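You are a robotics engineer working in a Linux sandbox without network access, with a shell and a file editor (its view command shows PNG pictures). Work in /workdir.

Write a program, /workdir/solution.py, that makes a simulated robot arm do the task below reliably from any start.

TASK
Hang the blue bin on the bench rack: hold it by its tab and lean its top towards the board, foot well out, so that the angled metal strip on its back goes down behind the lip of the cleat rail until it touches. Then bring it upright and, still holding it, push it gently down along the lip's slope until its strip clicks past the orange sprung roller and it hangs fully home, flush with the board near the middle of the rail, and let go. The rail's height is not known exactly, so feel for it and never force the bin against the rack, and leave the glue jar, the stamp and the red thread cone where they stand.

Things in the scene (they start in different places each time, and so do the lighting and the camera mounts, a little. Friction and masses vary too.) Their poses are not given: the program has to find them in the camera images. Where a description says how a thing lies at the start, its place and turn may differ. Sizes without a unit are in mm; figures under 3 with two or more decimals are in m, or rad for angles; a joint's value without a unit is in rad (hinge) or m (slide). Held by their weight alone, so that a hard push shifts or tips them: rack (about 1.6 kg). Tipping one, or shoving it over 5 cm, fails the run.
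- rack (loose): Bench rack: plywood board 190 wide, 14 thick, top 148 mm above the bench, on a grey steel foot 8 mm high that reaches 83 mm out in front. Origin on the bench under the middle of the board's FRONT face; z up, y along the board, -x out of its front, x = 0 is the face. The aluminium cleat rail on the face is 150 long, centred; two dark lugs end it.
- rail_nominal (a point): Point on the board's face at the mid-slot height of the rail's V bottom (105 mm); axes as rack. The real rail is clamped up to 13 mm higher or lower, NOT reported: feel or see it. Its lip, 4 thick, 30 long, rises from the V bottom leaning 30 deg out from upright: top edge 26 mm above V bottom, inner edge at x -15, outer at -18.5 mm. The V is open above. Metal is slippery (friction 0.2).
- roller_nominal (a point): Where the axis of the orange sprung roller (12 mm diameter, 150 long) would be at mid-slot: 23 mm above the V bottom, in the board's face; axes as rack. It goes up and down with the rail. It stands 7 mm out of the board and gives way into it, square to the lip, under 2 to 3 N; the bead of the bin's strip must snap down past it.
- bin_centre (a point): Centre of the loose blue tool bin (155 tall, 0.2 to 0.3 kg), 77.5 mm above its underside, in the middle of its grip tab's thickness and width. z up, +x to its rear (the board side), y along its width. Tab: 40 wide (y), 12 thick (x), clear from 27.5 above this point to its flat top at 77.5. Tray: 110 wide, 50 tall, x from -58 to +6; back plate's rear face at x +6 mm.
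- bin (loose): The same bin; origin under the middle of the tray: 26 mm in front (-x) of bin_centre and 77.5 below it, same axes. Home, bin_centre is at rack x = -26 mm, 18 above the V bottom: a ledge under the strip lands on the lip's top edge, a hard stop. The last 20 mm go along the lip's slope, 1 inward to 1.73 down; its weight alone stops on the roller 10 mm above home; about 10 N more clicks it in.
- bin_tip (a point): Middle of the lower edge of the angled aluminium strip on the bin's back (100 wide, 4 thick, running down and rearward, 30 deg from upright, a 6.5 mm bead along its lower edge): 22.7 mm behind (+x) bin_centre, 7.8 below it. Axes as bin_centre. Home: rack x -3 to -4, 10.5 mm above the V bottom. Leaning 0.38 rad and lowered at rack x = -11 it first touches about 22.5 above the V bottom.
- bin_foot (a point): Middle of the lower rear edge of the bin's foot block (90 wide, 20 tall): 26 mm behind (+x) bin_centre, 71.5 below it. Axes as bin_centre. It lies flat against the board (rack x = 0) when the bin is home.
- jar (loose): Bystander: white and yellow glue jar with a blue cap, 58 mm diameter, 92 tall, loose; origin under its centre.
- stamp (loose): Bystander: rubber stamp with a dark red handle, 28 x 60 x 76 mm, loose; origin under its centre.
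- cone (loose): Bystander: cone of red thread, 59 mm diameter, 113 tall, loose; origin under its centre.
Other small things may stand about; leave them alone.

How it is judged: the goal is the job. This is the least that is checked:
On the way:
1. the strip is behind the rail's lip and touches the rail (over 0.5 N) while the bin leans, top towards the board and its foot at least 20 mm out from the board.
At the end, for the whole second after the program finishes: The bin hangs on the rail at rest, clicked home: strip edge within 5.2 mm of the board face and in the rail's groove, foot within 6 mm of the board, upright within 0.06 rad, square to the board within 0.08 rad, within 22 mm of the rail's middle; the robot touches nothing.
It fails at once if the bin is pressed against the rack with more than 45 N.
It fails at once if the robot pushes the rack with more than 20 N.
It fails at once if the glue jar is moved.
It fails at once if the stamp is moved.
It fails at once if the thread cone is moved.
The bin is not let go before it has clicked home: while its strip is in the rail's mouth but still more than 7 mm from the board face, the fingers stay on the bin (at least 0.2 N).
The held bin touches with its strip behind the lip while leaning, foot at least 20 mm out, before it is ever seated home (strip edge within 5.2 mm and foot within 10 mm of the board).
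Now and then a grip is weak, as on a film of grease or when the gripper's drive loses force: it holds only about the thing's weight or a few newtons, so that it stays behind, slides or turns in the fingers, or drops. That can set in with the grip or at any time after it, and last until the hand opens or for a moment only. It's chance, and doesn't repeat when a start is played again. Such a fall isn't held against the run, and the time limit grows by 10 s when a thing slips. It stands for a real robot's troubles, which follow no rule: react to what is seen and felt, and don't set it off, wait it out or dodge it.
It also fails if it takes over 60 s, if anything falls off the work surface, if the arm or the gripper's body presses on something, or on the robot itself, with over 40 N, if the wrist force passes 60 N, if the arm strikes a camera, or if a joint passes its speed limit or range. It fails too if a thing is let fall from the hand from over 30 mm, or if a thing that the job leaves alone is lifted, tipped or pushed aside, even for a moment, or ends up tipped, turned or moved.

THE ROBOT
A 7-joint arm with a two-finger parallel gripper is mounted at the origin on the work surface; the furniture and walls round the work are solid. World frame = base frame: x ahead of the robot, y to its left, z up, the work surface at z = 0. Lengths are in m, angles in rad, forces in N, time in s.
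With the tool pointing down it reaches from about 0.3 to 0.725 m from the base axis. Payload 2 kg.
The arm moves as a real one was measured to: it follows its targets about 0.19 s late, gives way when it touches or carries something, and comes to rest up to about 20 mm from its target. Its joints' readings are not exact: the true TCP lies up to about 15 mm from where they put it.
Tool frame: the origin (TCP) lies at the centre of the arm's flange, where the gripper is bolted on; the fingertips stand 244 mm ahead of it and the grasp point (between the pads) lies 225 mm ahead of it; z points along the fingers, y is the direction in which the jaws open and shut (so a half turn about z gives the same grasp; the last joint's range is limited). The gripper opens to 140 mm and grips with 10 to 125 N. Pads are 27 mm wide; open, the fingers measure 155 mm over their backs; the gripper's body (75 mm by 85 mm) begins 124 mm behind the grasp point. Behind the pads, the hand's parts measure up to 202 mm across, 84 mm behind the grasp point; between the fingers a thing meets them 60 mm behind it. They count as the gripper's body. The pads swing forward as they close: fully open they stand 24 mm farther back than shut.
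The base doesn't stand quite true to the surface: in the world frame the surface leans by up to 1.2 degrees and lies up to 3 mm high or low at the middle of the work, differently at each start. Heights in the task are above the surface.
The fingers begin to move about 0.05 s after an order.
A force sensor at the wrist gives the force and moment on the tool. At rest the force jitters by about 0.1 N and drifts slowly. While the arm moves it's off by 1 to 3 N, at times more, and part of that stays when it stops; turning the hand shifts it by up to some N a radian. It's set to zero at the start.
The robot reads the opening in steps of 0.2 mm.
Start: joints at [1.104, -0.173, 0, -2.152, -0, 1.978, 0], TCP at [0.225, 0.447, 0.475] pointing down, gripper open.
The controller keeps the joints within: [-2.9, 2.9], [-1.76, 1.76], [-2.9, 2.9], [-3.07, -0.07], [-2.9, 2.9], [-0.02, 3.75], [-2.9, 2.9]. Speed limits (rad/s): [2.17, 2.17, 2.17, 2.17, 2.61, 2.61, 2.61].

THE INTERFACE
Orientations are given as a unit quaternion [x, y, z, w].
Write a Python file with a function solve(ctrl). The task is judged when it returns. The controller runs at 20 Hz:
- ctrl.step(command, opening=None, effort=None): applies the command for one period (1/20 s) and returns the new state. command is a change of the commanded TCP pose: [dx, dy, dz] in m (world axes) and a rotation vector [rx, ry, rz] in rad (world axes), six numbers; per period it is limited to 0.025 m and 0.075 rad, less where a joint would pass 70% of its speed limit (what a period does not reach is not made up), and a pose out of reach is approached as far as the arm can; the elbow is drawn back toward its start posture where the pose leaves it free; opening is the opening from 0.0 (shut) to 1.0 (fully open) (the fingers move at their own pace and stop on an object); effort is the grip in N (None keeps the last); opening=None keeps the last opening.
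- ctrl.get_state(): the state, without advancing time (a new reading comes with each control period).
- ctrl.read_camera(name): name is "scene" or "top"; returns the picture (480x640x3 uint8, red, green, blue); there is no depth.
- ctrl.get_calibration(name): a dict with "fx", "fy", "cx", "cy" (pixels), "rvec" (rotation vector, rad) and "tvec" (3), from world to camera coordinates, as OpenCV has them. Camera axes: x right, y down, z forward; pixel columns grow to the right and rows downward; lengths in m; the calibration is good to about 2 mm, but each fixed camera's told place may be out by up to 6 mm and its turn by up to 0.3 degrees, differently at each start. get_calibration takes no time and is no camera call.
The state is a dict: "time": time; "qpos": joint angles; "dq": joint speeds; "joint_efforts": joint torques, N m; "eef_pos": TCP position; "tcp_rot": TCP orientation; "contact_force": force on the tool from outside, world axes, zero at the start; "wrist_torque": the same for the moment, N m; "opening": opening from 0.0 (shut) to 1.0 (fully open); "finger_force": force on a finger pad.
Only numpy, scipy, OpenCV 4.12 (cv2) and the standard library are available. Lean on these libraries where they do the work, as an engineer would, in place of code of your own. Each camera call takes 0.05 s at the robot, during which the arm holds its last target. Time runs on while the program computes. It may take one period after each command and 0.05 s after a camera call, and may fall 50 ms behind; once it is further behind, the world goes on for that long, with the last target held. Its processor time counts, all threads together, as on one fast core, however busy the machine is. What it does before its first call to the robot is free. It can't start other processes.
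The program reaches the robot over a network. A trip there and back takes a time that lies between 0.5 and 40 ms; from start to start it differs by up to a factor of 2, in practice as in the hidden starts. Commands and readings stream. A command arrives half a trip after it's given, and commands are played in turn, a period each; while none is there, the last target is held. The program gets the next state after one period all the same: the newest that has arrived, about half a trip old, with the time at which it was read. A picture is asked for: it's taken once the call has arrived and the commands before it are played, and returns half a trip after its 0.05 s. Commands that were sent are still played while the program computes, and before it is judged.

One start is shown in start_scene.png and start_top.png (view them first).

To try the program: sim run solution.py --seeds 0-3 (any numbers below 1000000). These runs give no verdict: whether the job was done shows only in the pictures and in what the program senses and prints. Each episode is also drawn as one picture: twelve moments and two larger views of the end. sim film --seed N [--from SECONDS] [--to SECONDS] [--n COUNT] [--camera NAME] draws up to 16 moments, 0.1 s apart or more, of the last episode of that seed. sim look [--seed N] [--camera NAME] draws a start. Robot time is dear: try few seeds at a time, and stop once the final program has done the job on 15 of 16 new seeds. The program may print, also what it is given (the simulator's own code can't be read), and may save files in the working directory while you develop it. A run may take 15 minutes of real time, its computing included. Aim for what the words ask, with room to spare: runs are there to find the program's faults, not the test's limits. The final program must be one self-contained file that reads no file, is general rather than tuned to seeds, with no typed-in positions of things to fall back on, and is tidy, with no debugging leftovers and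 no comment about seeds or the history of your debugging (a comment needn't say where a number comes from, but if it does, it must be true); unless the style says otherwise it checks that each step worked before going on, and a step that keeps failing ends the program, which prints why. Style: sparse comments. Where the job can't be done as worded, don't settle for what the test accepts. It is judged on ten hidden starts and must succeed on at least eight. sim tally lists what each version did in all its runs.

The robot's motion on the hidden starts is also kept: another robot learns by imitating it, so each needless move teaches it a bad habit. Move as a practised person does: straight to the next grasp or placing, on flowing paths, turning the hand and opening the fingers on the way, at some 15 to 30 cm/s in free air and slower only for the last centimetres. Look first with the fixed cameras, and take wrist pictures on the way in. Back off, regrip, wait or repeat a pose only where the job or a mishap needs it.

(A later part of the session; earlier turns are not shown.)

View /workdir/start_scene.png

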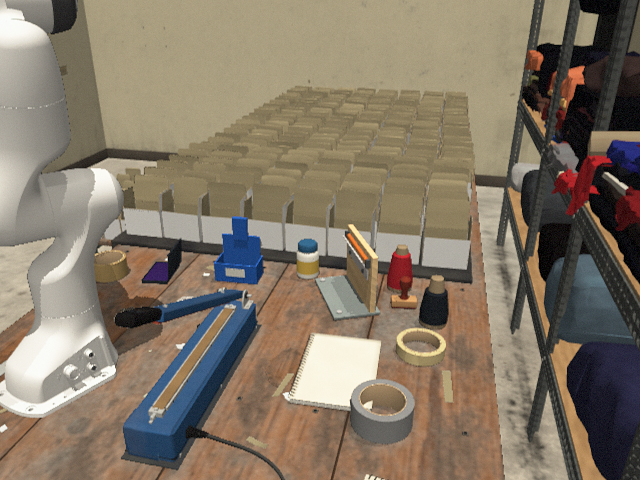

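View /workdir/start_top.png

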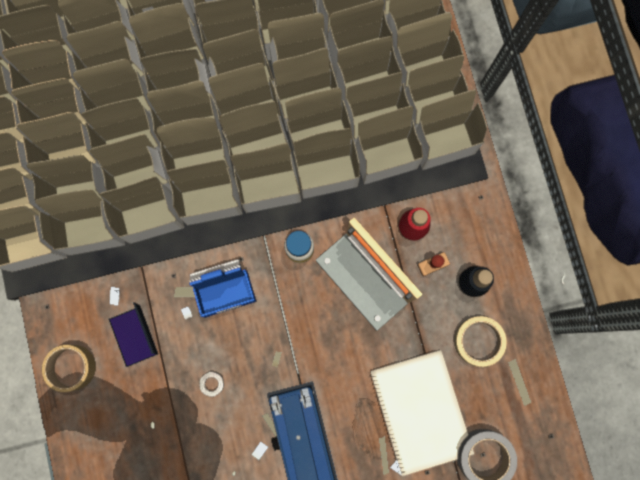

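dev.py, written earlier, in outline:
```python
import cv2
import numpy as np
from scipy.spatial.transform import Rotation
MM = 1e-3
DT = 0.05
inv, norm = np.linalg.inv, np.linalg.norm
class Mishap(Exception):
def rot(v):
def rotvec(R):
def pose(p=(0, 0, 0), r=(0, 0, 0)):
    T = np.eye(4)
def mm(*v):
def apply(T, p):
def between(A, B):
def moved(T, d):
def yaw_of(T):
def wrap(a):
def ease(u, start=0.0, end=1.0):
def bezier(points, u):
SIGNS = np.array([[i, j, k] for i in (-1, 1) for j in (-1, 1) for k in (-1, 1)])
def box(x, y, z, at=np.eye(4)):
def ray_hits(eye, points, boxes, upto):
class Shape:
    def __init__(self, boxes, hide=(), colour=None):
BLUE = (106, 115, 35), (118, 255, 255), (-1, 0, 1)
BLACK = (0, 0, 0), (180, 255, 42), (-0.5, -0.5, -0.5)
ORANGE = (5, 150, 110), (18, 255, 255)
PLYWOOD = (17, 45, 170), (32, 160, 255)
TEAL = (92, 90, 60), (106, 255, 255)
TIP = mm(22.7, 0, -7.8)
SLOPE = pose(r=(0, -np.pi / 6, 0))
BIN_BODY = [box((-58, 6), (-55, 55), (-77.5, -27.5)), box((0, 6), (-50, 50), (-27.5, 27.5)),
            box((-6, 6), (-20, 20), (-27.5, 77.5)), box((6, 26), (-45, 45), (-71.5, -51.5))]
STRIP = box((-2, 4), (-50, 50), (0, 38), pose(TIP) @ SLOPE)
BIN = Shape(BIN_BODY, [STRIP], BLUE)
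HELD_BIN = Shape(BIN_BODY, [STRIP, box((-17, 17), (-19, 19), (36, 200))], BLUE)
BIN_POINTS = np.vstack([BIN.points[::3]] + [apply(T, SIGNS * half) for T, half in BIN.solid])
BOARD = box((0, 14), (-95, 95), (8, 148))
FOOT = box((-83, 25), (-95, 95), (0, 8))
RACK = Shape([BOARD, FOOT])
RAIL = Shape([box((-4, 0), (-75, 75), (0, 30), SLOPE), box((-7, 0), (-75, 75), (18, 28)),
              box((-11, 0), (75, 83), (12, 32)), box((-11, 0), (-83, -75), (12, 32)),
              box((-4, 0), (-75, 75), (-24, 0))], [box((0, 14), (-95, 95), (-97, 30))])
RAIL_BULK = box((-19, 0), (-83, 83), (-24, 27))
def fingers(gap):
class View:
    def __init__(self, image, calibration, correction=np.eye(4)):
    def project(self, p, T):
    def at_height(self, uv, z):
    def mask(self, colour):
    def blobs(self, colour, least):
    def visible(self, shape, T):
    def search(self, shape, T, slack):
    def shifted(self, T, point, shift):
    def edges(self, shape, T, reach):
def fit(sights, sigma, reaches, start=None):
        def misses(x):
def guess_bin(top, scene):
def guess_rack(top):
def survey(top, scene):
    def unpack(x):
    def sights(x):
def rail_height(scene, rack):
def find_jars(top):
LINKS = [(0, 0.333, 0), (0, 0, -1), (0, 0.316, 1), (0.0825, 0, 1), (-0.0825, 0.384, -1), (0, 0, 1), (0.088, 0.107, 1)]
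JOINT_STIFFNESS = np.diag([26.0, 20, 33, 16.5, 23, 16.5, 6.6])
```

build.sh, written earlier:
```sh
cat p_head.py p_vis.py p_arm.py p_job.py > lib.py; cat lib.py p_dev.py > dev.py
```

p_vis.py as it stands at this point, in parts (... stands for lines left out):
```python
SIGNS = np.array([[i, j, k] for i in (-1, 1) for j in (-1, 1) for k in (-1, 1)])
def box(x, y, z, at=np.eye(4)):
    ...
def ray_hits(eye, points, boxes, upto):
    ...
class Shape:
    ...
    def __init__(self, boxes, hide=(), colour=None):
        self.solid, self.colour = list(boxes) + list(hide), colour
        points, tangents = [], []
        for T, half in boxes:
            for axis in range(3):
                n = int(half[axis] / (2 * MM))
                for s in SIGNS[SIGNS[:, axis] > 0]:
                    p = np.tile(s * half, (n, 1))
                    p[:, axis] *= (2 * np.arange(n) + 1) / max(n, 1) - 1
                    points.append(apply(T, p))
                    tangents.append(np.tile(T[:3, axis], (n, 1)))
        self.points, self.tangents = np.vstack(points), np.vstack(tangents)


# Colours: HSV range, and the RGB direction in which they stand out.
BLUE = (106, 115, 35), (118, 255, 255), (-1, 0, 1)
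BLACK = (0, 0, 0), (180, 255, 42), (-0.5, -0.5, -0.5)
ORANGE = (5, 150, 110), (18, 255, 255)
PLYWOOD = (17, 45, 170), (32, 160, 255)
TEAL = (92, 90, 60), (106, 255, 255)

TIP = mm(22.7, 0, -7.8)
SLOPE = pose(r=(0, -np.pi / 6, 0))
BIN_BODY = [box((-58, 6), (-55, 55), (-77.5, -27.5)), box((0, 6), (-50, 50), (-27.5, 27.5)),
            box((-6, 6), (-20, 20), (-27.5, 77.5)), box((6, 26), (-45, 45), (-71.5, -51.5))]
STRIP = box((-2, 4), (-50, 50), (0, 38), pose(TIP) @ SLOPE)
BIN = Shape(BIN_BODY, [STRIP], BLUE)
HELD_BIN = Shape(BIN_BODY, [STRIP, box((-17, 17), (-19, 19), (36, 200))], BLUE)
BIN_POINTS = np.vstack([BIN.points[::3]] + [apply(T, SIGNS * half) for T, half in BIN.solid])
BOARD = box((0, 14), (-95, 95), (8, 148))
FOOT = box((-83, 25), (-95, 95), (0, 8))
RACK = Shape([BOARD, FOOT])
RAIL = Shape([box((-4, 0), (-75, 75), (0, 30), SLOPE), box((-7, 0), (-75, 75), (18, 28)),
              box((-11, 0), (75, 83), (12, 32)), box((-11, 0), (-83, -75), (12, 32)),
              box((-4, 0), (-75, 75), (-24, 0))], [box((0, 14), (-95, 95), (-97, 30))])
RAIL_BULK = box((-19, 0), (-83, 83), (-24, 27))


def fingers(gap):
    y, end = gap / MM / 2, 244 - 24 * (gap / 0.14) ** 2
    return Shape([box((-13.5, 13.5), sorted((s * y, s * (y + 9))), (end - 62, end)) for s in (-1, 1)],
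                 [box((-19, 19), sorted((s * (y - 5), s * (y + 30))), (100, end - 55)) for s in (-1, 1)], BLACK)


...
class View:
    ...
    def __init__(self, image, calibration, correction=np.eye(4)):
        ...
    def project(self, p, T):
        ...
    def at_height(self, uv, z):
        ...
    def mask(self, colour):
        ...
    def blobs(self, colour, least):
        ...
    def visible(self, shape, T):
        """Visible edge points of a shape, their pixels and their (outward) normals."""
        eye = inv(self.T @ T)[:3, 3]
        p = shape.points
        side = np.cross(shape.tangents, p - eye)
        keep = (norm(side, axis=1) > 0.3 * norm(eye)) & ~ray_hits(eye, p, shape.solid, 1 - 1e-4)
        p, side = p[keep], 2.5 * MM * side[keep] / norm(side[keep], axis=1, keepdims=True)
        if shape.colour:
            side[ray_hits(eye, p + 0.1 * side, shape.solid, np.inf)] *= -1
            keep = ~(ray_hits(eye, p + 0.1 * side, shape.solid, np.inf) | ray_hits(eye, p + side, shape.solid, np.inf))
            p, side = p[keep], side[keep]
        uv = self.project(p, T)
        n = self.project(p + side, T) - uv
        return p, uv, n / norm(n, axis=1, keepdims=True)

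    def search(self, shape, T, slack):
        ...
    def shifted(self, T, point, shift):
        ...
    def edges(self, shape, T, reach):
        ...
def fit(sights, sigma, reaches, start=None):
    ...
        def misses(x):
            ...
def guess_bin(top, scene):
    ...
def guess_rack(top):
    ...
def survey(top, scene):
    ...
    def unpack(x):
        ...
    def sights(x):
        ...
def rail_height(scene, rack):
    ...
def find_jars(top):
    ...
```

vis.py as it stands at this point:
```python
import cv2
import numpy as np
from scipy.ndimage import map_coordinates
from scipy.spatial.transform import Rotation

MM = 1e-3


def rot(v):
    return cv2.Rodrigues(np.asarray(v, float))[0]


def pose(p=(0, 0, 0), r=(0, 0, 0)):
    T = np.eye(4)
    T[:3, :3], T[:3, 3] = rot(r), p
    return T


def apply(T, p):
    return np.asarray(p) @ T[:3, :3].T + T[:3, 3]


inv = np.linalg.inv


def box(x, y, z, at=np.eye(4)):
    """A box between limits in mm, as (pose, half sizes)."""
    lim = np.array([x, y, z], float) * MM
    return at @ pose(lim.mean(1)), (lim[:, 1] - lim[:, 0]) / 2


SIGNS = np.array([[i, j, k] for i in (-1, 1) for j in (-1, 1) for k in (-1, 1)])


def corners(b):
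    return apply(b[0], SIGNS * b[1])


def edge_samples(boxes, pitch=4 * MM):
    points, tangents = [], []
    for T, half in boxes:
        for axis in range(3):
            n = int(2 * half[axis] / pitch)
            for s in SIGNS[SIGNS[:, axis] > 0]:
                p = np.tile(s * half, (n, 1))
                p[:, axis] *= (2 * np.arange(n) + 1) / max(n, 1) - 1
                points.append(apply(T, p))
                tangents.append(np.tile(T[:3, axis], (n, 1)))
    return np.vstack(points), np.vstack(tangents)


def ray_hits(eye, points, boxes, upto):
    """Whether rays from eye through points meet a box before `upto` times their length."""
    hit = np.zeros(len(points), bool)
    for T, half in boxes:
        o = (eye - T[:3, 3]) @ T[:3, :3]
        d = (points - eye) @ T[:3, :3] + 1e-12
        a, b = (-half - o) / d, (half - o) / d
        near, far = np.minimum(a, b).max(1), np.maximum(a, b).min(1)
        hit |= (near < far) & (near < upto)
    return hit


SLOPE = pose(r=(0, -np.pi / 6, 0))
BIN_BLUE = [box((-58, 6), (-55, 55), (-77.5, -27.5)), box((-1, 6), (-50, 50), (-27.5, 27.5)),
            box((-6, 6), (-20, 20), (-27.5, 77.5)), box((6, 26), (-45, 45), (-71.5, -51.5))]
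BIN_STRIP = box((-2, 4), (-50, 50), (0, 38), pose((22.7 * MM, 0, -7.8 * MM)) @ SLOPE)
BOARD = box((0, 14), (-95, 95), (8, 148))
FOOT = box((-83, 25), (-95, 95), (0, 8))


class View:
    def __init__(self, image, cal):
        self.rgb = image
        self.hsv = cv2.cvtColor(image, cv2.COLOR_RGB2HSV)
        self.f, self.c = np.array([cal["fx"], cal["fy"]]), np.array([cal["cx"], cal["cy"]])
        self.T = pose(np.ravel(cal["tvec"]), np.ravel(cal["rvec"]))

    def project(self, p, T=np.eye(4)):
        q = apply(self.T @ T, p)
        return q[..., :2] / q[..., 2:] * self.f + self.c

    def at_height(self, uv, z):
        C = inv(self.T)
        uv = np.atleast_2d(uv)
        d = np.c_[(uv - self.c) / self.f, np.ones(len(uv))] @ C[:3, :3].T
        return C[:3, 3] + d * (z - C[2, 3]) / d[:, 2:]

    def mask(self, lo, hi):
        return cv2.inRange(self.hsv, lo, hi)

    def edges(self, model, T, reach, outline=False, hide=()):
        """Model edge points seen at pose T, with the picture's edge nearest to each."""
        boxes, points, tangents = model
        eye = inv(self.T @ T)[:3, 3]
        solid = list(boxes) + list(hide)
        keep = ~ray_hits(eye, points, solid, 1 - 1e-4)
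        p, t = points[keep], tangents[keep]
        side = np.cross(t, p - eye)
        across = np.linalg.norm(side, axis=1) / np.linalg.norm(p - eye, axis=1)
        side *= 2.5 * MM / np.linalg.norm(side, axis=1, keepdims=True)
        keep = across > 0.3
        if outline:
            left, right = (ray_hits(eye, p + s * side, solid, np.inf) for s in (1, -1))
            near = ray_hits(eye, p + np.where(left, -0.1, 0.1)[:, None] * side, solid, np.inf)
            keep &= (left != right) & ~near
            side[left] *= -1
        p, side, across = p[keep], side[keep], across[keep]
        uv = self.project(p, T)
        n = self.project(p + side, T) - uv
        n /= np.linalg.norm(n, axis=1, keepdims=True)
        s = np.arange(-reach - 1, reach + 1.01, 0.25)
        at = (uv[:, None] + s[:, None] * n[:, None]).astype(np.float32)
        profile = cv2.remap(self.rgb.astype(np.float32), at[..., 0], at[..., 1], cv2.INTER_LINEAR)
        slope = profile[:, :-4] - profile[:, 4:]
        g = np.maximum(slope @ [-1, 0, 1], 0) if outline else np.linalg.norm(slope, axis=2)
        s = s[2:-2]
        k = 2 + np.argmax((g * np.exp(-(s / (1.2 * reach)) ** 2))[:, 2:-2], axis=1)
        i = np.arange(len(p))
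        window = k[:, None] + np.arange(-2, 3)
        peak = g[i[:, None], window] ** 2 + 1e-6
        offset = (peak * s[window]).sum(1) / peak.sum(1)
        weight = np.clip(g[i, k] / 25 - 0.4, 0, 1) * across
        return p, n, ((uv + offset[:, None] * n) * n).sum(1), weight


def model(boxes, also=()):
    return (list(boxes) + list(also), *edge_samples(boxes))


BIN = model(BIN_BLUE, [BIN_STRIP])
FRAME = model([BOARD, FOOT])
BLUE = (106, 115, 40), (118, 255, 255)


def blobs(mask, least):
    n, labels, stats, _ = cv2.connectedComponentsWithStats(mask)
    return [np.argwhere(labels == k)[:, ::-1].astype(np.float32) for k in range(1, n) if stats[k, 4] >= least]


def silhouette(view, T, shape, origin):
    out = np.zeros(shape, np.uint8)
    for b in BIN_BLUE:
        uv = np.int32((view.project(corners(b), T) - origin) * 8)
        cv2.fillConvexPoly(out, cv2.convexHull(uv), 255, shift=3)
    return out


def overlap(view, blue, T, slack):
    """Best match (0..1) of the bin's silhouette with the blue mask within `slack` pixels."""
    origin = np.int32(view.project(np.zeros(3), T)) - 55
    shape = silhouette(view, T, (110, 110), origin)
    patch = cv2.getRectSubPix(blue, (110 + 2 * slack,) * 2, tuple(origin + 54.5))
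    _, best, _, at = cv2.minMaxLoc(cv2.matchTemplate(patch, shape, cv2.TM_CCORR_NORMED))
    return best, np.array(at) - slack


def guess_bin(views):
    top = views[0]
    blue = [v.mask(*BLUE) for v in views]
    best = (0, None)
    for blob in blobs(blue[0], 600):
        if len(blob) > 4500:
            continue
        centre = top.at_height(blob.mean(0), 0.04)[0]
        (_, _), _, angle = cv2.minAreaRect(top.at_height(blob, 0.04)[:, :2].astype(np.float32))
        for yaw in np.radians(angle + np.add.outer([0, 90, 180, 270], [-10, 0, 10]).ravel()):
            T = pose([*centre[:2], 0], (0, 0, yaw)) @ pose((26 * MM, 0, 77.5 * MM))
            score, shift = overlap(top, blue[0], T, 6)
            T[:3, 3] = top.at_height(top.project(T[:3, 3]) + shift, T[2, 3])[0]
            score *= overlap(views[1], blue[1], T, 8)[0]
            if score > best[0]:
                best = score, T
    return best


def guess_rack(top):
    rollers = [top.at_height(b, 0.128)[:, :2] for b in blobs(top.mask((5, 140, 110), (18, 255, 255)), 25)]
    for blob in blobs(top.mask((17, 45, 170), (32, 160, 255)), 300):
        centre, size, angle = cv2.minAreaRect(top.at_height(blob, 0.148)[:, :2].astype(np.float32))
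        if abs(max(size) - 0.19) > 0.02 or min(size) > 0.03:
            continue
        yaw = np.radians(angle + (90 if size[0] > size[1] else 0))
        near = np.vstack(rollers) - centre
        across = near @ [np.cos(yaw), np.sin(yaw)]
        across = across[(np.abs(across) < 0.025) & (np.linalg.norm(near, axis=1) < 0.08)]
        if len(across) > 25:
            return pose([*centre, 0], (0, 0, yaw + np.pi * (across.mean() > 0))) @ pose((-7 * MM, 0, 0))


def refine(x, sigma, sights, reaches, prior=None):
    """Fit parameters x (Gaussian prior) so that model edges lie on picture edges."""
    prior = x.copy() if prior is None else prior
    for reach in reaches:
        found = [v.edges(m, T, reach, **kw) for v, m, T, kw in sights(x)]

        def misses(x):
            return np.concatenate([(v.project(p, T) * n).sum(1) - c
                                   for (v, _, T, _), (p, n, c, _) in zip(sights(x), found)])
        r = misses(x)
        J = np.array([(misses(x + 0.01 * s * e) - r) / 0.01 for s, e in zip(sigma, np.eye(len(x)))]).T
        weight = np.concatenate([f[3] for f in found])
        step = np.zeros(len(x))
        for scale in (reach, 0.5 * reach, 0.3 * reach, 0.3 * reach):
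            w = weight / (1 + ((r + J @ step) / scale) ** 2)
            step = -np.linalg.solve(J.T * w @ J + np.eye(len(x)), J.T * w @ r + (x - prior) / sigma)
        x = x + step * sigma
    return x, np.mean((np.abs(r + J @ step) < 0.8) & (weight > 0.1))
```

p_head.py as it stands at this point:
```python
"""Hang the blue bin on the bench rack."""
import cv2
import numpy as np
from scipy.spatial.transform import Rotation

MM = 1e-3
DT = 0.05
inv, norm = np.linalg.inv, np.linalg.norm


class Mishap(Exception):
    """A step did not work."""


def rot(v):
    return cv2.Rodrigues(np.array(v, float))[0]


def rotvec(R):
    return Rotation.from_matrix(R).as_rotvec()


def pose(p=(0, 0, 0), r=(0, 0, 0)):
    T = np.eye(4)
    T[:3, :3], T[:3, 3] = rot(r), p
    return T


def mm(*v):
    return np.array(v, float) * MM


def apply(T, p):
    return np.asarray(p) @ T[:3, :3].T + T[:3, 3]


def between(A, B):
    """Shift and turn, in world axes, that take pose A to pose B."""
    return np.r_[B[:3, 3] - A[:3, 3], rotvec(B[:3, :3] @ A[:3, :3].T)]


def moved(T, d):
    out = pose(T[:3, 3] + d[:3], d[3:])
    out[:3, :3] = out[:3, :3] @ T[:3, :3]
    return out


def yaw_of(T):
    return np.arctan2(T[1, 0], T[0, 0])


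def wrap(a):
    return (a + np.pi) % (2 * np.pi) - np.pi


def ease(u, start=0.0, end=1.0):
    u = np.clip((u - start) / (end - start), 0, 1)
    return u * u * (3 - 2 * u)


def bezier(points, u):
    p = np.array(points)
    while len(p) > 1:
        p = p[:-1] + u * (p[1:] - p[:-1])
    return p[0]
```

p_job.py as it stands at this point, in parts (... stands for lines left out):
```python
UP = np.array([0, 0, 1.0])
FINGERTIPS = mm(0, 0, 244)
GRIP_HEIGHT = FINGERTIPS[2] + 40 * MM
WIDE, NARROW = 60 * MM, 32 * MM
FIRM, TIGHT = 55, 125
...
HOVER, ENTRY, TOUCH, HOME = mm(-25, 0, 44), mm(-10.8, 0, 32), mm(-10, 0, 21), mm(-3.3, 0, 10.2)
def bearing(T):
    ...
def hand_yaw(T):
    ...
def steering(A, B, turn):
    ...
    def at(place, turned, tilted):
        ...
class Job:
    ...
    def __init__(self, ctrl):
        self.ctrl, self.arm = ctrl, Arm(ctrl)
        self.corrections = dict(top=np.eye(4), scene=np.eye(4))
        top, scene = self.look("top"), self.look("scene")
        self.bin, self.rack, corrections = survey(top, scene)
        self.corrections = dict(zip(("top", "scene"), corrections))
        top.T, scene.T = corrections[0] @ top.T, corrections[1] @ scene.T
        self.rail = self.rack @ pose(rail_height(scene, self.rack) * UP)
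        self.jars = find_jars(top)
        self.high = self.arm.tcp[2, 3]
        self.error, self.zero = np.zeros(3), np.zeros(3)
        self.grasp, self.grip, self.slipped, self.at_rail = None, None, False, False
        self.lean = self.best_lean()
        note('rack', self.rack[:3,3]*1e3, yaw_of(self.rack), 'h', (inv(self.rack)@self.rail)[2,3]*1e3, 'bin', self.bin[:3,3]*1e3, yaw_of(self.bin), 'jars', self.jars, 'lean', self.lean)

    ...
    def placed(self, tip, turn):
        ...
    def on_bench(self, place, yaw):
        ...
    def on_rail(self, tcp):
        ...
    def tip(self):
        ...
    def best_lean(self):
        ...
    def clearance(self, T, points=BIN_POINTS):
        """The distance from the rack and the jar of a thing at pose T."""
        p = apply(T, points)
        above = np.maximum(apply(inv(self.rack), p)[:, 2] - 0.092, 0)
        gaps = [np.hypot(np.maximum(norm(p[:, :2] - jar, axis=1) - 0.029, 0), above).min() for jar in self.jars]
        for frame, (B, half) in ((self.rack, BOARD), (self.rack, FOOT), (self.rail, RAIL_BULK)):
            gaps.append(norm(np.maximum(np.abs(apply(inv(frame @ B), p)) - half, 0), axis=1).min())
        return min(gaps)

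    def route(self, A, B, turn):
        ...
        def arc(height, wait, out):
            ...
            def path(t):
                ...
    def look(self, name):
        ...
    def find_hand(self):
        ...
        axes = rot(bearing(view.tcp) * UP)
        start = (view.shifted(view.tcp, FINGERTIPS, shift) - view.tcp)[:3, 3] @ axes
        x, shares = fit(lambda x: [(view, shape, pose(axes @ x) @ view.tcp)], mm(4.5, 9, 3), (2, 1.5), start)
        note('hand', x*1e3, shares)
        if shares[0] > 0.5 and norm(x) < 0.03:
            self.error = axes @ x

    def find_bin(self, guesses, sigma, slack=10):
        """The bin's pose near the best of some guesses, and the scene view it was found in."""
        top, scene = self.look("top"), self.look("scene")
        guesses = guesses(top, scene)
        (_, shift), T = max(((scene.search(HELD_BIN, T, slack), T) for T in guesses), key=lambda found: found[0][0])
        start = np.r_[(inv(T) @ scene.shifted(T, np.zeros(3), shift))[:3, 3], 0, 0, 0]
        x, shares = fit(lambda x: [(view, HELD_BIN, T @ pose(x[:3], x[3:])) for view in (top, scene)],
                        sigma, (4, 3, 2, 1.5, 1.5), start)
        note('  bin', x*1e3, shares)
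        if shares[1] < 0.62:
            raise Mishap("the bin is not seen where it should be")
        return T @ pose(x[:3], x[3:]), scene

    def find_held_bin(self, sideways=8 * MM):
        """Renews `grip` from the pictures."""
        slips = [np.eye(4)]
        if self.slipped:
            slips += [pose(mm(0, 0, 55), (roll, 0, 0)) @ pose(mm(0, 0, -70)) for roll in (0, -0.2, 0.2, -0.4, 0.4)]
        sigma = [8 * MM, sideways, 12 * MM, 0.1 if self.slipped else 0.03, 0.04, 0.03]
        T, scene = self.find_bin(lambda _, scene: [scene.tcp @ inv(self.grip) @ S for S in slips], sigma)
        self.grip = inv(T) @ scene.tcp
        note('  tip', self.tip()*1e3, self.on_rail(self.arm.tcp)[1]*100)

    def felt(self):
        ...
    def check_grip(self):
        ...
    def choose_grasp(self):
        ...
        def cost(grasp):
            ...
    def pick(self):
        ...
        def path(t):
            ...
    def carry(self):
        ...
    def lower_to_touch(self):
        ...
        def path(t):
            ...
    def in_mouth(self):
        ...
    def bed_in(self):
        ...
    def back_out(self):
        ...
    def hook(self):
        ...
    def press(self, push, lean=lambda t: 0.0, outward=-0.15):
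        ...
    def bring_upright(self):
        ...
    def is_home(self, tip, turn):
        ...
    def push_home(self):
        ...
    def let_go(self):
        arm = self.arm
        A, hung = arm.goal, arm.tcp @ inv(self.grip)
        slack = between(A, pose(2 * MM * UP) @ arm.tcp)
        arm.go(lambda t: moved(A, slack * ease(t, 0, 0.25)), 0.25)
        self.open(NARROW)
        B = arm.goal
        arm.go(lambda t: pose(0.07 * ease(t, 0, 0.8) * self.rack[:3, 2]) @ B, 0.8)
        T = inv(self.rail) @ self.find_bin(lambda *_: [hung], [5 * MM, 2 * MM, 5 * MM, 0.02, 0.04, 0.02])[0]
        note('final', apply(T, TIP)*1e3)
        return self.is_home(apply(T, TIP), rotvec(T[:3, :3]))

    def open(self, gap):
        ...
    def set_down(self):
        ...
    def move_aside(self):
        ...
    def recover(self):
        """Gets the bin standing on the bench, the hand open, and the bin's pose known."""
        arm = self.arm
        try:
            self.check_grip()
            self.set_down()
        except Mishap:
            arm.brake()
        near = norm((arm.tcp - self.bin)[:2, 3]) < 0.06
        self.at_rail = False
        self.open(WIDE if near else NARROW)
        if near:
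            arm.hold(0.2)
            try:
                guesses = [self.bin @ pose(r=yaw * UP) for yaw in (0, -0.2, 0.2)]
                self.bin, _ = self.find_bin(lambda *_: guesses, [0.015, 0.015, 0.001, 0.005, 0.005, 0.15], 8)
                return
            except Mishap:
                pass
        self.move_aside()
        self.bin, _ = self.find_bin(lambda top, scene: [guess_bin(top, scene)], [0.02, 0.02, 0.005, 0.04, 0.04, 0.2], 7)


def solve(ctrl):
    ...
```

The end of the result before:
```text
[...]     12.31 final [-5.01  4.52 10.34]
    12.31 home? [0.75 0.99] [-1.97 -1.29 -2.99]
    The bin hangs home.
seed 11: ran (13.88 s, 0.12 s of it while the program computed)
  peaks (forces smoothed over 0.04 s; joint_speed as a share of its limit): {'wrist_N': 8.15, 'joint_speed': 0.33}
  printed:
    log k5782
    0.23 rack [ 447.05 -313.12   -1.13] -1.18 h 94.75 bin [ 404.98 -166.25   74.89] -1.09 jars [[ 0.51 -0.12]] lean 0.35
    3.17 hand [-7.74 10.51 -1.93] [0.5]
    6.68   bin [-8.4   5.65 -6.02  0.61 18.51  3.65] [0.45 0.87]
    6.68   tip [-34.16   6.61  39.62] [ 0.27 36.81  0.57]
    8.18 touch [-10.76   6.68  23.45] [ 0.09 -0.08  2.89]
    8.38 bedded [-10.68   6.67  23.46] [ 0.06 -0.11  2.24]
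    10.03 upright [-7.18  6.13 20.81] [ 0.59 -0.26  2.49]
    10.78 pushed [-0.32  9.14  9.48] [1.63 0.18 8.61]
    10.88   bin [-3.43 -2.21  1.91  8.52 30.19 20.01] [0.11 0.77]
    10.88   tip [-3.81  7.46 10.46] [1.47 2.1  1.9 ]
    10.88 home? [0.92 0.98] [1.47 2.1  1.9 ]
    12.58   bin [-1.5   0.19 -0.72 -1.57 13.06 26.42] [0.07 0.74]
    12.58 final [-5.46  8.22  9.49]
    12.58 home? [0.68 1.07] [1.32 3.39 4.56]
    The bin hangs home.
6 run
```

```bash
cd /workdir; cat > ov.py <<'E'
from dev import *
import sys
def draw(s,items,centre,half=(55,60),k=4):
    v=View(s['img'],s['cal']); v.T=s['T']; u=v.project(centre,np.eye(4)).astype(int); o=u-half
    im=cv2.resize(cv2.getRectSubPix(s['img'],(2*half[0],2*half[1]),tuple(u-.5))[...,::-1],None,fx=k,fy=k,interpolation=cv2.INTER_CUBIC)
    for sh,T in items:
        p,n,c,w=v.edges(sh,T,1.5)
        for uv,ww in zip(v.project(p,T),w): cv2.circle(im,tuple(map(int,(uv-o+.5)*k)),1,(0,255,0) if ww>.1 else (0,0,255),-1)
    return im
if __name__=='__main__':
  rows=[]
  for key in sys.argv[1:]:
    L=pickle.load(open(f'data/{key}.pkl','rb')); S=[s for s in L['shots'] if s['name']=='scene']
    e=[a[1] for t,a in L['notes'] if a[0]=='hand'][0]*MM; e=rot(bearing(S[1]['tcp'])*UP)@e
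    T=pose(e)@S[1]['tcp']; B=S[-2]['tcp']@inv(L['vars']['grip'])
    rows.append(np.hstack([draw(S[1],[(fingers(.06),T)],apply(T,FINGERTIPS)),draw(S[-2],[(HELD_BIN,B)],B[:3,3]),draw(S[-1],[(HELD_BIN,B)],B[:3,3])]))
  cv2.imwrite('z1.png',np.vstack(rows))
E
python3 ov.py k5782 k9065 k9274
```

View /workdir/z1.png

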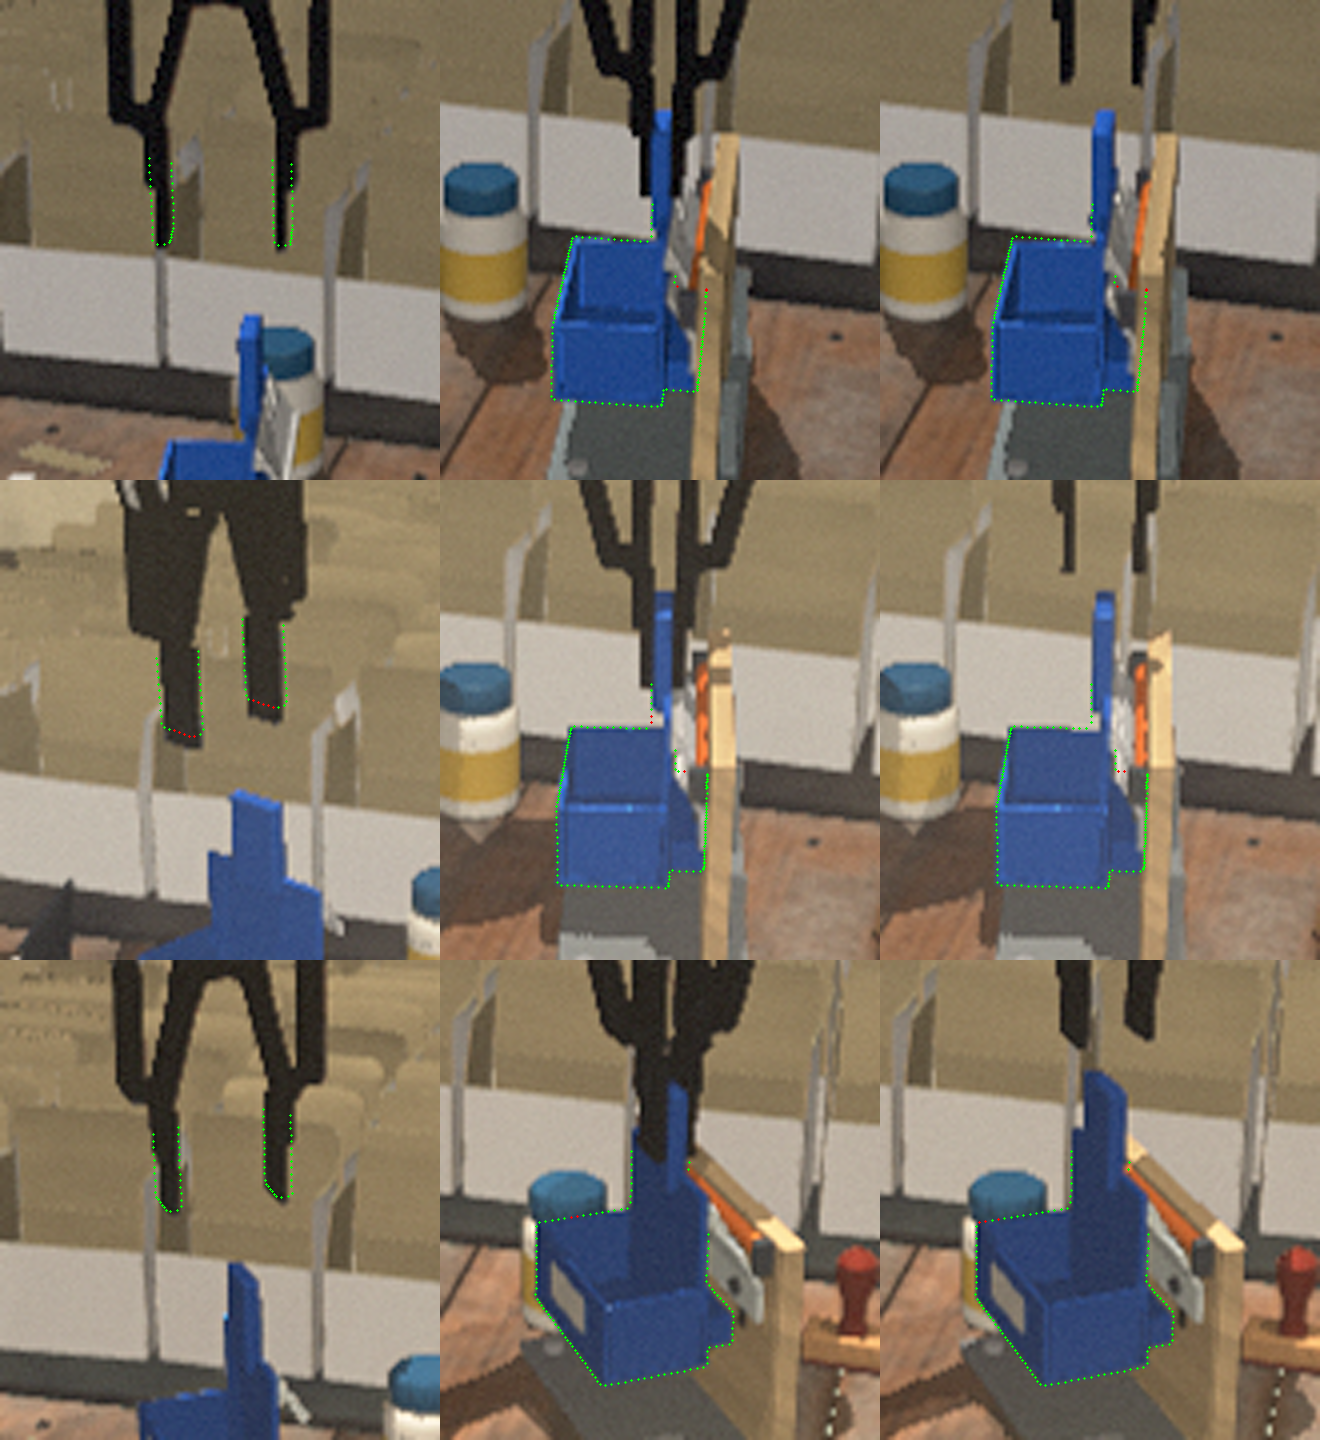

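```bash
cd /workdir; python3 - <<'E'
s=open('p_vis.py').read()
s=s.replace("(180, 255, 42)","(180, 255, 70)")
a=s.index("    return Shape([box((-13.5"); b=s.index("\n\n# ------",a)
s=s[:a]+'''    pads = [box((-13.5, 13.5), sorted((s * y, s * (y + thick))), (end - back, end - front))
            for s in (-1, 1) for thick, front, back in ((7, 0, 36), (12.5, 36, 66))]
    links = [box((-19, 19), sorted((s * (y - 5), s * (y + 30))), (100, end - 62)) for s in (-1, 1)]
    return Shape(pads, links, BLACK)
'''+s[b:]
s=s.replace('''        self.solid, self.colour = list(boxes) + list(hide), colour
''','''        self.solid, self.colour, self.screens = list(boxes) + list(hide), colour, []
''').replace('''np.vstack(points), np.vstack(tangents)
''','''np.vstack(points), np.vstack(tangents)

    def behind(self, screens):
        """The same shape, with other things that may stand in front of it."""
        shape = copy.copy(self)
        shape.screens = screens
        return shape
''').replace("~ray_hits(eye, p, shape.solid, 1 - 1e-4)","~ray_hits(eye, p, shape.solid + shape.screens, 1 - 1e-4)")
s=s.replace("RAIL_BULK = box((-19, 0), (-83, 83), (-24, 27))","RAIL_BULK = box((-19, 0), (-83, 83), (-24, 27))")
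open('p_vis.py','w').write(s)
s=open('p_head.py').read().replace("import cv2","import copy\n\nimport cv2"); open('p_head.py','w').write(s)
s=open('p_job.py').read()
s=s.replace("def find_bin(self, guesses, sigma, slack=10):","def find_bin(self, shape, guesses, sigma, slack=10):").replace('''        guesses = guesses(top, scene)
        (_, shift), T = max(((scene.search(HELD_BIN, T, slack), T) for T in guesses), key=lambda found: found[0][0])
''','''        (_, shift), T = max(((scene.search(shape, T, slack), T) for T in guesses(top, scene)), key=lambda f: f[0][0])
''').replace('''[(view, HELD_BIN, T @ pose(x[:3], x[3:])) for view''','''[(view, shape, T @ pose(x[:3], x[3:])) for view''')
s=s.replace('''        x, shares = fit(lambda x: [(view, shape, T @ pose(x[:3]''','''        to_bin = inv(T @ pose(start[:3]))
        shape = shape.behind([(to_bin @ frame @ B, half) for frame, (B, half) in self.obstacles])
        x, shares = fit(lambda x: [(view, shape, T @ pose(x[:3]''')
s=s.replace("((self.rack, BOARD), (self.rack, FOOT), (self.rail, RAIL_BULK))","self.obstacles").replace("        self.jars = find","        self.obstacles = (self.rack, BOARD), (self.rack, FOOT), (self.rail, RAIL_BULK)\n        self.jars = find")
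s=s.replace("self.find_bin(lambda _, scene","self.find_bin(HELD_BIN, lambda _, scene").replace("self.find_bin(lambda *_: [hung], [5 * MM, 2 * MM, 5 * MM, 0.02, 0.04, 0.02])","self.find_bin(BIN, lambda *_: [hung], [5 * MM, 2 * MM, 5 * MM, 0.02, 0.03, 0.01])").replace("self.find_bin(lambda *_: guesses","self.find_bin(HELD_BIN, lambda *_: guesses").replace("self.find_bin(lambda top,","self.find_bin(BIN, lambda top,")
s=s.replace("0.04, 0.03]\n","0.04, 0.015]\n")
open('p_job.py','w').write(s)
E
cat > p_fault.py <<'E'

FAULTS = {}
exec(open('faults.txt').read())
class Faulty:
    def __init__(s, c, f): s.c, s.f, s.t0, s.n = c, f, None, 0
    def __getattr__(s, k): return getattr(s.c, k)
    def step(s, cmd, opening=None, effort=None):
        st = s.c.get_state(); kind, when, steps = s.f
        if s.t0 is None and st['finger_force'] > 40: s.t0 = st['time']
        on = s.t0 is not None and st['time'] >= s.t0 + when and s.n < steps
        if on:
            if s.n == 0: print('%.2f FAULT' % st['time'], s.f)
            s.n += 1
            if kind != 'fake': opening = kind / 140
        st = s.c.step(cmd, opening, effort)
        if on and kind == 'fake': st = dict(st, finger_force=30.)
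        return st
_solve2 = solve
def solve(ctrl):
    f = FAULTS.get('k%d' % int(abs(ctrl.get_calibration('top')['tvec'][0]) * 1e6 % 10000))
    _solve2(Faulty(ctrl, f) if f else ctrl)
E
echo 'cat dev.py p_fault.py > devf.py' >> build.sh; sh build.sh
cat > replay.py <<'E'
from dev import *
import sys
for key in sys.argv[1:]:
    L=pickle.load(open(f'data/{key}.pkl','rb')); S=L['shots']; j=Job.__new__(Job); vars(j).update(L['vars']); j.obstacles=(j.rack,BOARD),(j.rack,FOOT),(j.rail,RAIL_BULK); j.slipped=False
    def mk(s):
        v=View(s['img'],s['cal']); v.T=s['T']; v.tcp=s['tcp']; return v
    class A: gap=.06; tcp=S[-3]['tcp']
    j.arm=A; q=[S[2]]+S[-4:]; j.look=lambda n:mk(q.pop(0)); print(key)
    j.find_hand(); j.find_held_bin(.002); hung=A.tcp@inv(j.grip)
    T=inv(j.rail)@j.find_bin(BIN, lambda *_: [hung], [5 * MM, 2 * MM, 5 * MM, 0.02, 0.03, 0.01])[0]; print('     final',apply(T,TIP)*1e3,rotvec(T[:3,:3])*100)
E
python3 replay.py k5782 k9065 k9274 k1118 k4333 k5116 k6755
cat > faults.txt <<'E'
FAULTS = {'k4333':('fake',0.3,3),'k9807':('fake',1.1,3),'k9274':(25,1.0,6),'k1118':(13.5,2.0,1)}
E
sim run devf.py --seeds 6-9 | grep -v -e survey -e 'at grasp'
```

```text
k5782
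0.00 hand [-7.89 10.06 -2.33] [0.97]
0.00   bin [ 0.37 -0.93  0.59  6.02 -4.16 -3.43] [0.11 0.99]
0.00   tip [-3.46  6.49 11.19] [2.07 1.69 1.56]
0.00   bin [ -0.86  -0.31  -0.3   -4.63 -10.75  -0.05] [0.07 0.93]
     final [-4.23  6.14 11.14] [1.62 0.61 1.54]
k9065
0.00 hand [-5.47  9.5  -3.97] [0.82]
0.00   bin [-0.39 -0.1   0.04 -2.38 10.52 14.45] [0.13 0.98]
0.00   tip [-5.17  5.52 10.08] [-1.65 -0.45 -1.32]
0.00   bin [-0.28  0.3  -0.7  -3.17  2.64  1.73] [0.1  0.98]
     final [-5.46  5.83  9.31] [-1.96 -0.18 -1.16]
k9274
0.00 hand [-4.45  7.73 -2.88] [0.96]
0.00   bin [-0.17 -0.22  0.36 -3.99 -4.32  0.92] [0.02 0.98]
0.00   tip [-3.43  6.37 10.01] [-0.47 -0.2  -0.96]
0.00   bin [ -0.12   0.59  -0.67  -0.49 -11.15  -1.98] [0.   0.96]
     final [-3.46  6.91  9.59] [-0.53 -1.32 -1.15]
k1118
0.00 hand [-4.22  9.91 -0.87] [1.]
0.00   bin [-0.14 -0.01  0.27 -2.56 -5.71  0.82] [0. 1.]
0.00   tip [-3.11  6.67  9.21] [-0.68 -1.1  -0.31]
0.00   bin [ 1.06  0.38 -1.4  -2.3   4.63 -7.01] [0.   0.98]
     final [-2.07  6.86  7.71] [-0.91 -0.64 -1.02]
k4333
0.00 hand [-5.66  9.91 -3.46] [0.86]
0.00   bin [-0.   -0.29  0.42 -1.01 -4.17  0.19] [0.05 1.  ]
0.00   tip [-4.59  7.33 10.51] [-0.74  0.33 -0.24]
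0.00   bin [-0.28  0.33 -0.64 -2.91 -9.46 -3.04] [0.   0.99]
     final [-4.8   7.56 10.08] [-1.03 -0.62 -0.54]
k5116
0.00 hand [-8.78  8.23 -6.32] [0.74]
0.00   bin [-0.04 -0.53  0.37 -1.8   0.68  1.37] [0.13 0.98]
0.00   tip [-4.54  3.38  9.54] [-1.9  -0.6  -0.09]
0.00   bin [ 0.45 -0.54 -0.51  8.41  8.45 -1.5 ] [0.05 0.97]
     final [-4.15  2.86  8.85] [-1.06  0.24 -0.25]
k6755
0.00 hand [-5.07 10.26 -0.08] [0.99]
0.00   bin [ 0.01 -0.26  0.37 -1.84 -5.54 -0.42] [0.05 0.97]
0.00   tip [-3.29  6.16  7.54] [-0.83  0.17 -0.41]
0.00   bin [-0.1   0.03 -0.52  4.29 -3.96 -2.28] [0.   0.98]
     final [-3.36  6.16  7.12] [-0.4  -0.23 -0.64]
seed 6: ran (16.29 s, 0.12 s of it while the program computed)
  peaks (forces smoothed over 0.04 s; joint_speed as a share of its limit): {'wrist_N': 25.19, 'joint_speed': 0.55}
  printed:
    log k4333
    0.23 rack [ 495.02 -385.9    -1.32] -0.97 h 118.0 bin [458.32 -37.48  78.04] -0.47 jars [[ 0.5  -0.17]] lean 0.35
    2.73 hand [-5.49  9.98 -3.38] [0.89]
    4.18   route [0.06 0.15 0.06] 1.99 0.0
    4.18   route [0.11 0.25 0.06] 2.09 15.96
    4.43 FAULT ('fake', 0.3, 3)
    4.48 SLIP 30.0
    4.5 s: the bin slipped on the way
    4.48 set down 1.0 [458.32 -37.48  78.04]
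    4.48   route [0.   0.15 0.06] 0.55 57.54
    5.38   bin [ 1.06  3.54  0.39  0.71  0.92 20.19] [0.53 0.97]
    6.58   route [0.06 0.15 0.06] 2.01 0.0
    6.58   route [0.11 0.25 0.06] 2.11 15.88
    8.98   bin [  6.52   9.43   4.43 -11.28  18.01  12.77] [0.7  0.94]
    8.98   tip [-15.6   12.13  45.37] [-0.17 36.68  1.88]
    10.33 touch [-11.39   6.03  24.5 ] [-0.15  0.    3.05]
    10.83 bedded [-11.49   6.34  24.71] [ 0.02 -0.45  1.44]
    12.48 upright [-5.75  6.   23.53] [1.79 0.22 2.85]
    13.18 pushed [ 1.15  7.26 12.  ] [ 0.07 -0.02  8.21]
    13.29   bin [-5.64 -0.58 -0.81 -5.96  7.82  0.56] [0.04 1.  ]
    13.29   tip [-4.54  6.62 10.93] [-0.39 -0.04  0.1 ]
    13.29 home? [0.81 0.93] [-0.39 -0.04  0.1 ]
    14.99   bin [-0.2   0.44 -0.7  -4.22 -6.87 -3.78] [0.   0.99]
    14.99 final [-4.69  6.94 10.39]
    14.99 home? [0.79 0.98] [-0.81 -0.72 -0.28]
    The bin hangs home.
seed 7: ran (18.19 s, 0.17 s of it while the program computed)
  peaks (forces smoothed over 0.04 s; joint_speed as a share of its limit): {'wrist_N': 11.2, 'joint_speed': 0.47}
  printed:
    log k9807
    0.22 rack [ 458.66 -335.03   -5.06] -0.92 h 116.65 bin [440.9  -83.4   76.82] 0.05 jars [[ 0.52 -0.15]] lean 0.35
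    2.92 hand [-5.82  7.88 -4.25] [0.85]
    4.38   route [0.06 0.15 0.06] 1.71 15.97
    5.47 FAULT ('fake', 1.1, 3)
    5.53 SLIP 30.0
    5.5 s: the bin slipped on the way
    5.88   bin [  2.81  -1.82  16.14  -1.6  -10.63  -1.19] [0.58 0.87]
    5.88   tip [-57.07  21.82  18.92] [-2.89 21.03 20.9 ]
    5.88 set down 0.5 [ 429.88 -171.85   75.2 ]
    5.92   route [0.06 0.15 0.06] 1.09 18.19
    7.72   bin [ 0.18  7.57  0.29 -1.01  0.73 12.16] [0.33 0.82]
    8.97   route [0.06 0.15 0.06] 1.71 13.27
    8.97   route [0.09 0.2  0.06] 1.76 17.87
    11.03   bin [ 3.86  5.23  3.32 -6.13 22.91 10.54] [0.72 0.89]
    11.03   tip [-18.73   6.16  44.89] [-0.27 36.93  1.83]
    12.48 touch [-11.63   5.99  24.06] [-0.47 -0.54  2.63]
    12.68 bedded [-11.62   5.98  23.98] [-0.24  0.01  3.19]
    14.33 upright [-6.14  5.6  22.4 ] [ 1.46 -0.18  2.48]
    15.08 pushed [ 1.04  6.61 11.09] [ 0.61 -0.93  9.16]
    15.18   bin [ -4.46  -0.66  -1.16 -14.68  16.68   0.72] [0.15 1.  ]
    15.18   tip [-3.57  5.85  9.45] [-1.12  0.82 -0.01]
    15.18 home? [0.96 1.07] [-1.12  0.82 -0.01]
    16.89   bin [ -0.71   0.08   0.07  -4.54 -12.46  -2.71] [0.06 0.99]
    16.89 final [-4.18  5.84  9.81]
    16.89 home? [0.87 1.04] [-1.58 -0.42 -0.27]
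    The bin hangs home.
seed 8: ran (20.29 s, 0.17 s of it while the program computed)
  peaks (forces smoothed over 0.04 s; joint_speed as a share of its limit): {'wrist_N': 6.99, 'joint_speed': 0.45}
  printed:
    log k9274
    0.21 rack [ 462.47 -359.73    0.13] -0.73 h 115.82 bin [ 473.57 -132.98   76.77] -0.74 jars [[ 0.52 -0.24]] lean 0.35
    3.16 hand [-5.6   6.14 -2.83] [1.]
    4.61   route [0.06 0.15 0.06] 1.71 15.08
    5.56 FAULT (25, 1.0, 6)
    5.66 SLIP 0.0
    5.7 s: the bin slipped on the way
    6.02   bin [-21.6    7.2    0.57 -12.87  11.08   9.82] [0.22 0.26]
    8.63   bin [ -2.19  -0.47   3.81  -6.25 -43.57 -23.05] [1.   0.94]
    11.03   route [0.06 0.15 0.06] 1.89 8.19
    13.23   bin [  4.31   5.87   1.12 -15.43   9.32   9.99] [0.77 0.97]
    13.23   tip [-18.38   5.86  42.53] [-1.43 35.48  1.73]
    14.68 touch [-11.53   6.5   23.54] [-0.13 -0.2   1.81]
    14.88 bedded [-11.42   6.69  23.38] [-0.06 -0.78  1.49]
    16.53 upright [-7.55  8.76 22.16] [1.   0.09 2.59]
    17.18 pushed [-0.36  8.66 10.66] [-1.44 -0.3   8.78]
    17.29   bin [-2.86 -0.22 -0.8  -6.2   6.13 -4.63] [0.   0.95]
    17.29   tip [-3.26  8.28  9.7 ] [-0.3  -0.38 -0.43]
    17.29 home? [1.01 1.05] [-0.3  -0.38 -0.43]
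    18.99   bin [ -0.17   0.76  -0.61  -2.35 -10.06  -5.51] [0.   0.92]
    18.99 final [-3.35  8.9   9.32]
    18.99 home? [0.99 1.08] [-0.53 -1.39 -0.98]
    The bin hangs home.
seed 9: ran (22.11 s, 0.18 s of it while the program computed)
  peaks (forces smoothed over 0.04 s; joint_speed as a share of its limit): {'wrist_N': 7.01, 'joint_speed': 0.45}
  printed:
    log k1118
    0.23 rack [ 506.38 -316.84   -0.47] -0.74 h 112.15 bin [442.36 -40.39  76.59] 2.29 jars [[ 0.52 -0.14]] lean 0.35
    2.69 hand [-4.23  9.9  -0.79] [1.]
    4.14   route [0.06 0.15 0.06] 3.69 0.0
    4.14   route [0.11 0.25 0.06] 3.79 12.41
    4.14   route [0.12 0.7  0.06] 4.24 13.51
    6.09 FAULT (13.5, 2.0, 1)
    6.19 SLIP 0.0
    6.2 s: the bin slipped on the way
    6.54   bin [ 0.5   1.34  0.37 16.81 11.32 -2.87] [0.61 0.96]
    6.54   tip [-170.62  100.27   67.08] [  0.58   2.63 203.11]
    6.54 set down 0.88 [442.07 -53.95  76.39]
    6.54   route [0.06 0.15 0.06] 1.35 0.0
    6.59   route [0.12 0.45 0.06] 1.65 7.37
    6.59   route [0.12 0.7  0.06] 1.9 18.19
    9.20   bin [  2.67 -12.08   0.32   0.05  -0.3   20.34] [0.73 0.97]
    10.50   route [0.06 0.15 0.06] 3.57 0.0
    10.50   route [0.11 0.25 0.06] 3.67 10.36
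    10.50   route [0.12 0.45 0.06] 3.87 13.14
    10.50   route [0.12 0.7  0.06] 4.12 14.16
    14.95   bin [ 4.4  10.77  1.36  9.51 33.18  9.2 ] [0.84 0.94]
    14.95   tip [-17.57   8.05  41.81] [ 0.12 37.55  1.18]
    16.50 touch [-10.9    7.01  22.29] [0.29 0.11 2.25]
    16.70 bedded [-10.92   7.    22.2 ] [ 0.26 -0.08  2.21]
    18.35 upright [-6.01  6.5  20.63] [1.42 0.67 2.61]
    19.00 pushed [ 0.57  6.86 10.03] [ 1.3  -0.29  8.4 ]
    19.10   bin [-3.79 -0.1  -0.4  -2.92  1.91 -0.04] [0.02 1.  ]
    19.10   tip [-3.24  6.72  9.52] [-0.14 -0.63  0.26]
    19.10 home? [1.01 1.06] [-0.14 -0.63  0.26]
    20.81   bin [ 0.54  0.37 -1.31 -7.58 -7.16 -8.25] [0.   0.93]
    20.81 final [-2.63  6.85  8.38]
    20.81 home? [1.1  1.17] [-0.89 -1.35 -0.56]
    The bin hangs home.
seed 6 drawn, picture: /workdir/pics/film_28_6.png
seed 7 drawn, picture: /workdir/pics/film_28_7.png
seed 8 drawn, picture: /workdir/pics/film_28_8.png
seed 9 drawn, picture: /workdir/pics/film_28_9.png
4 run
```

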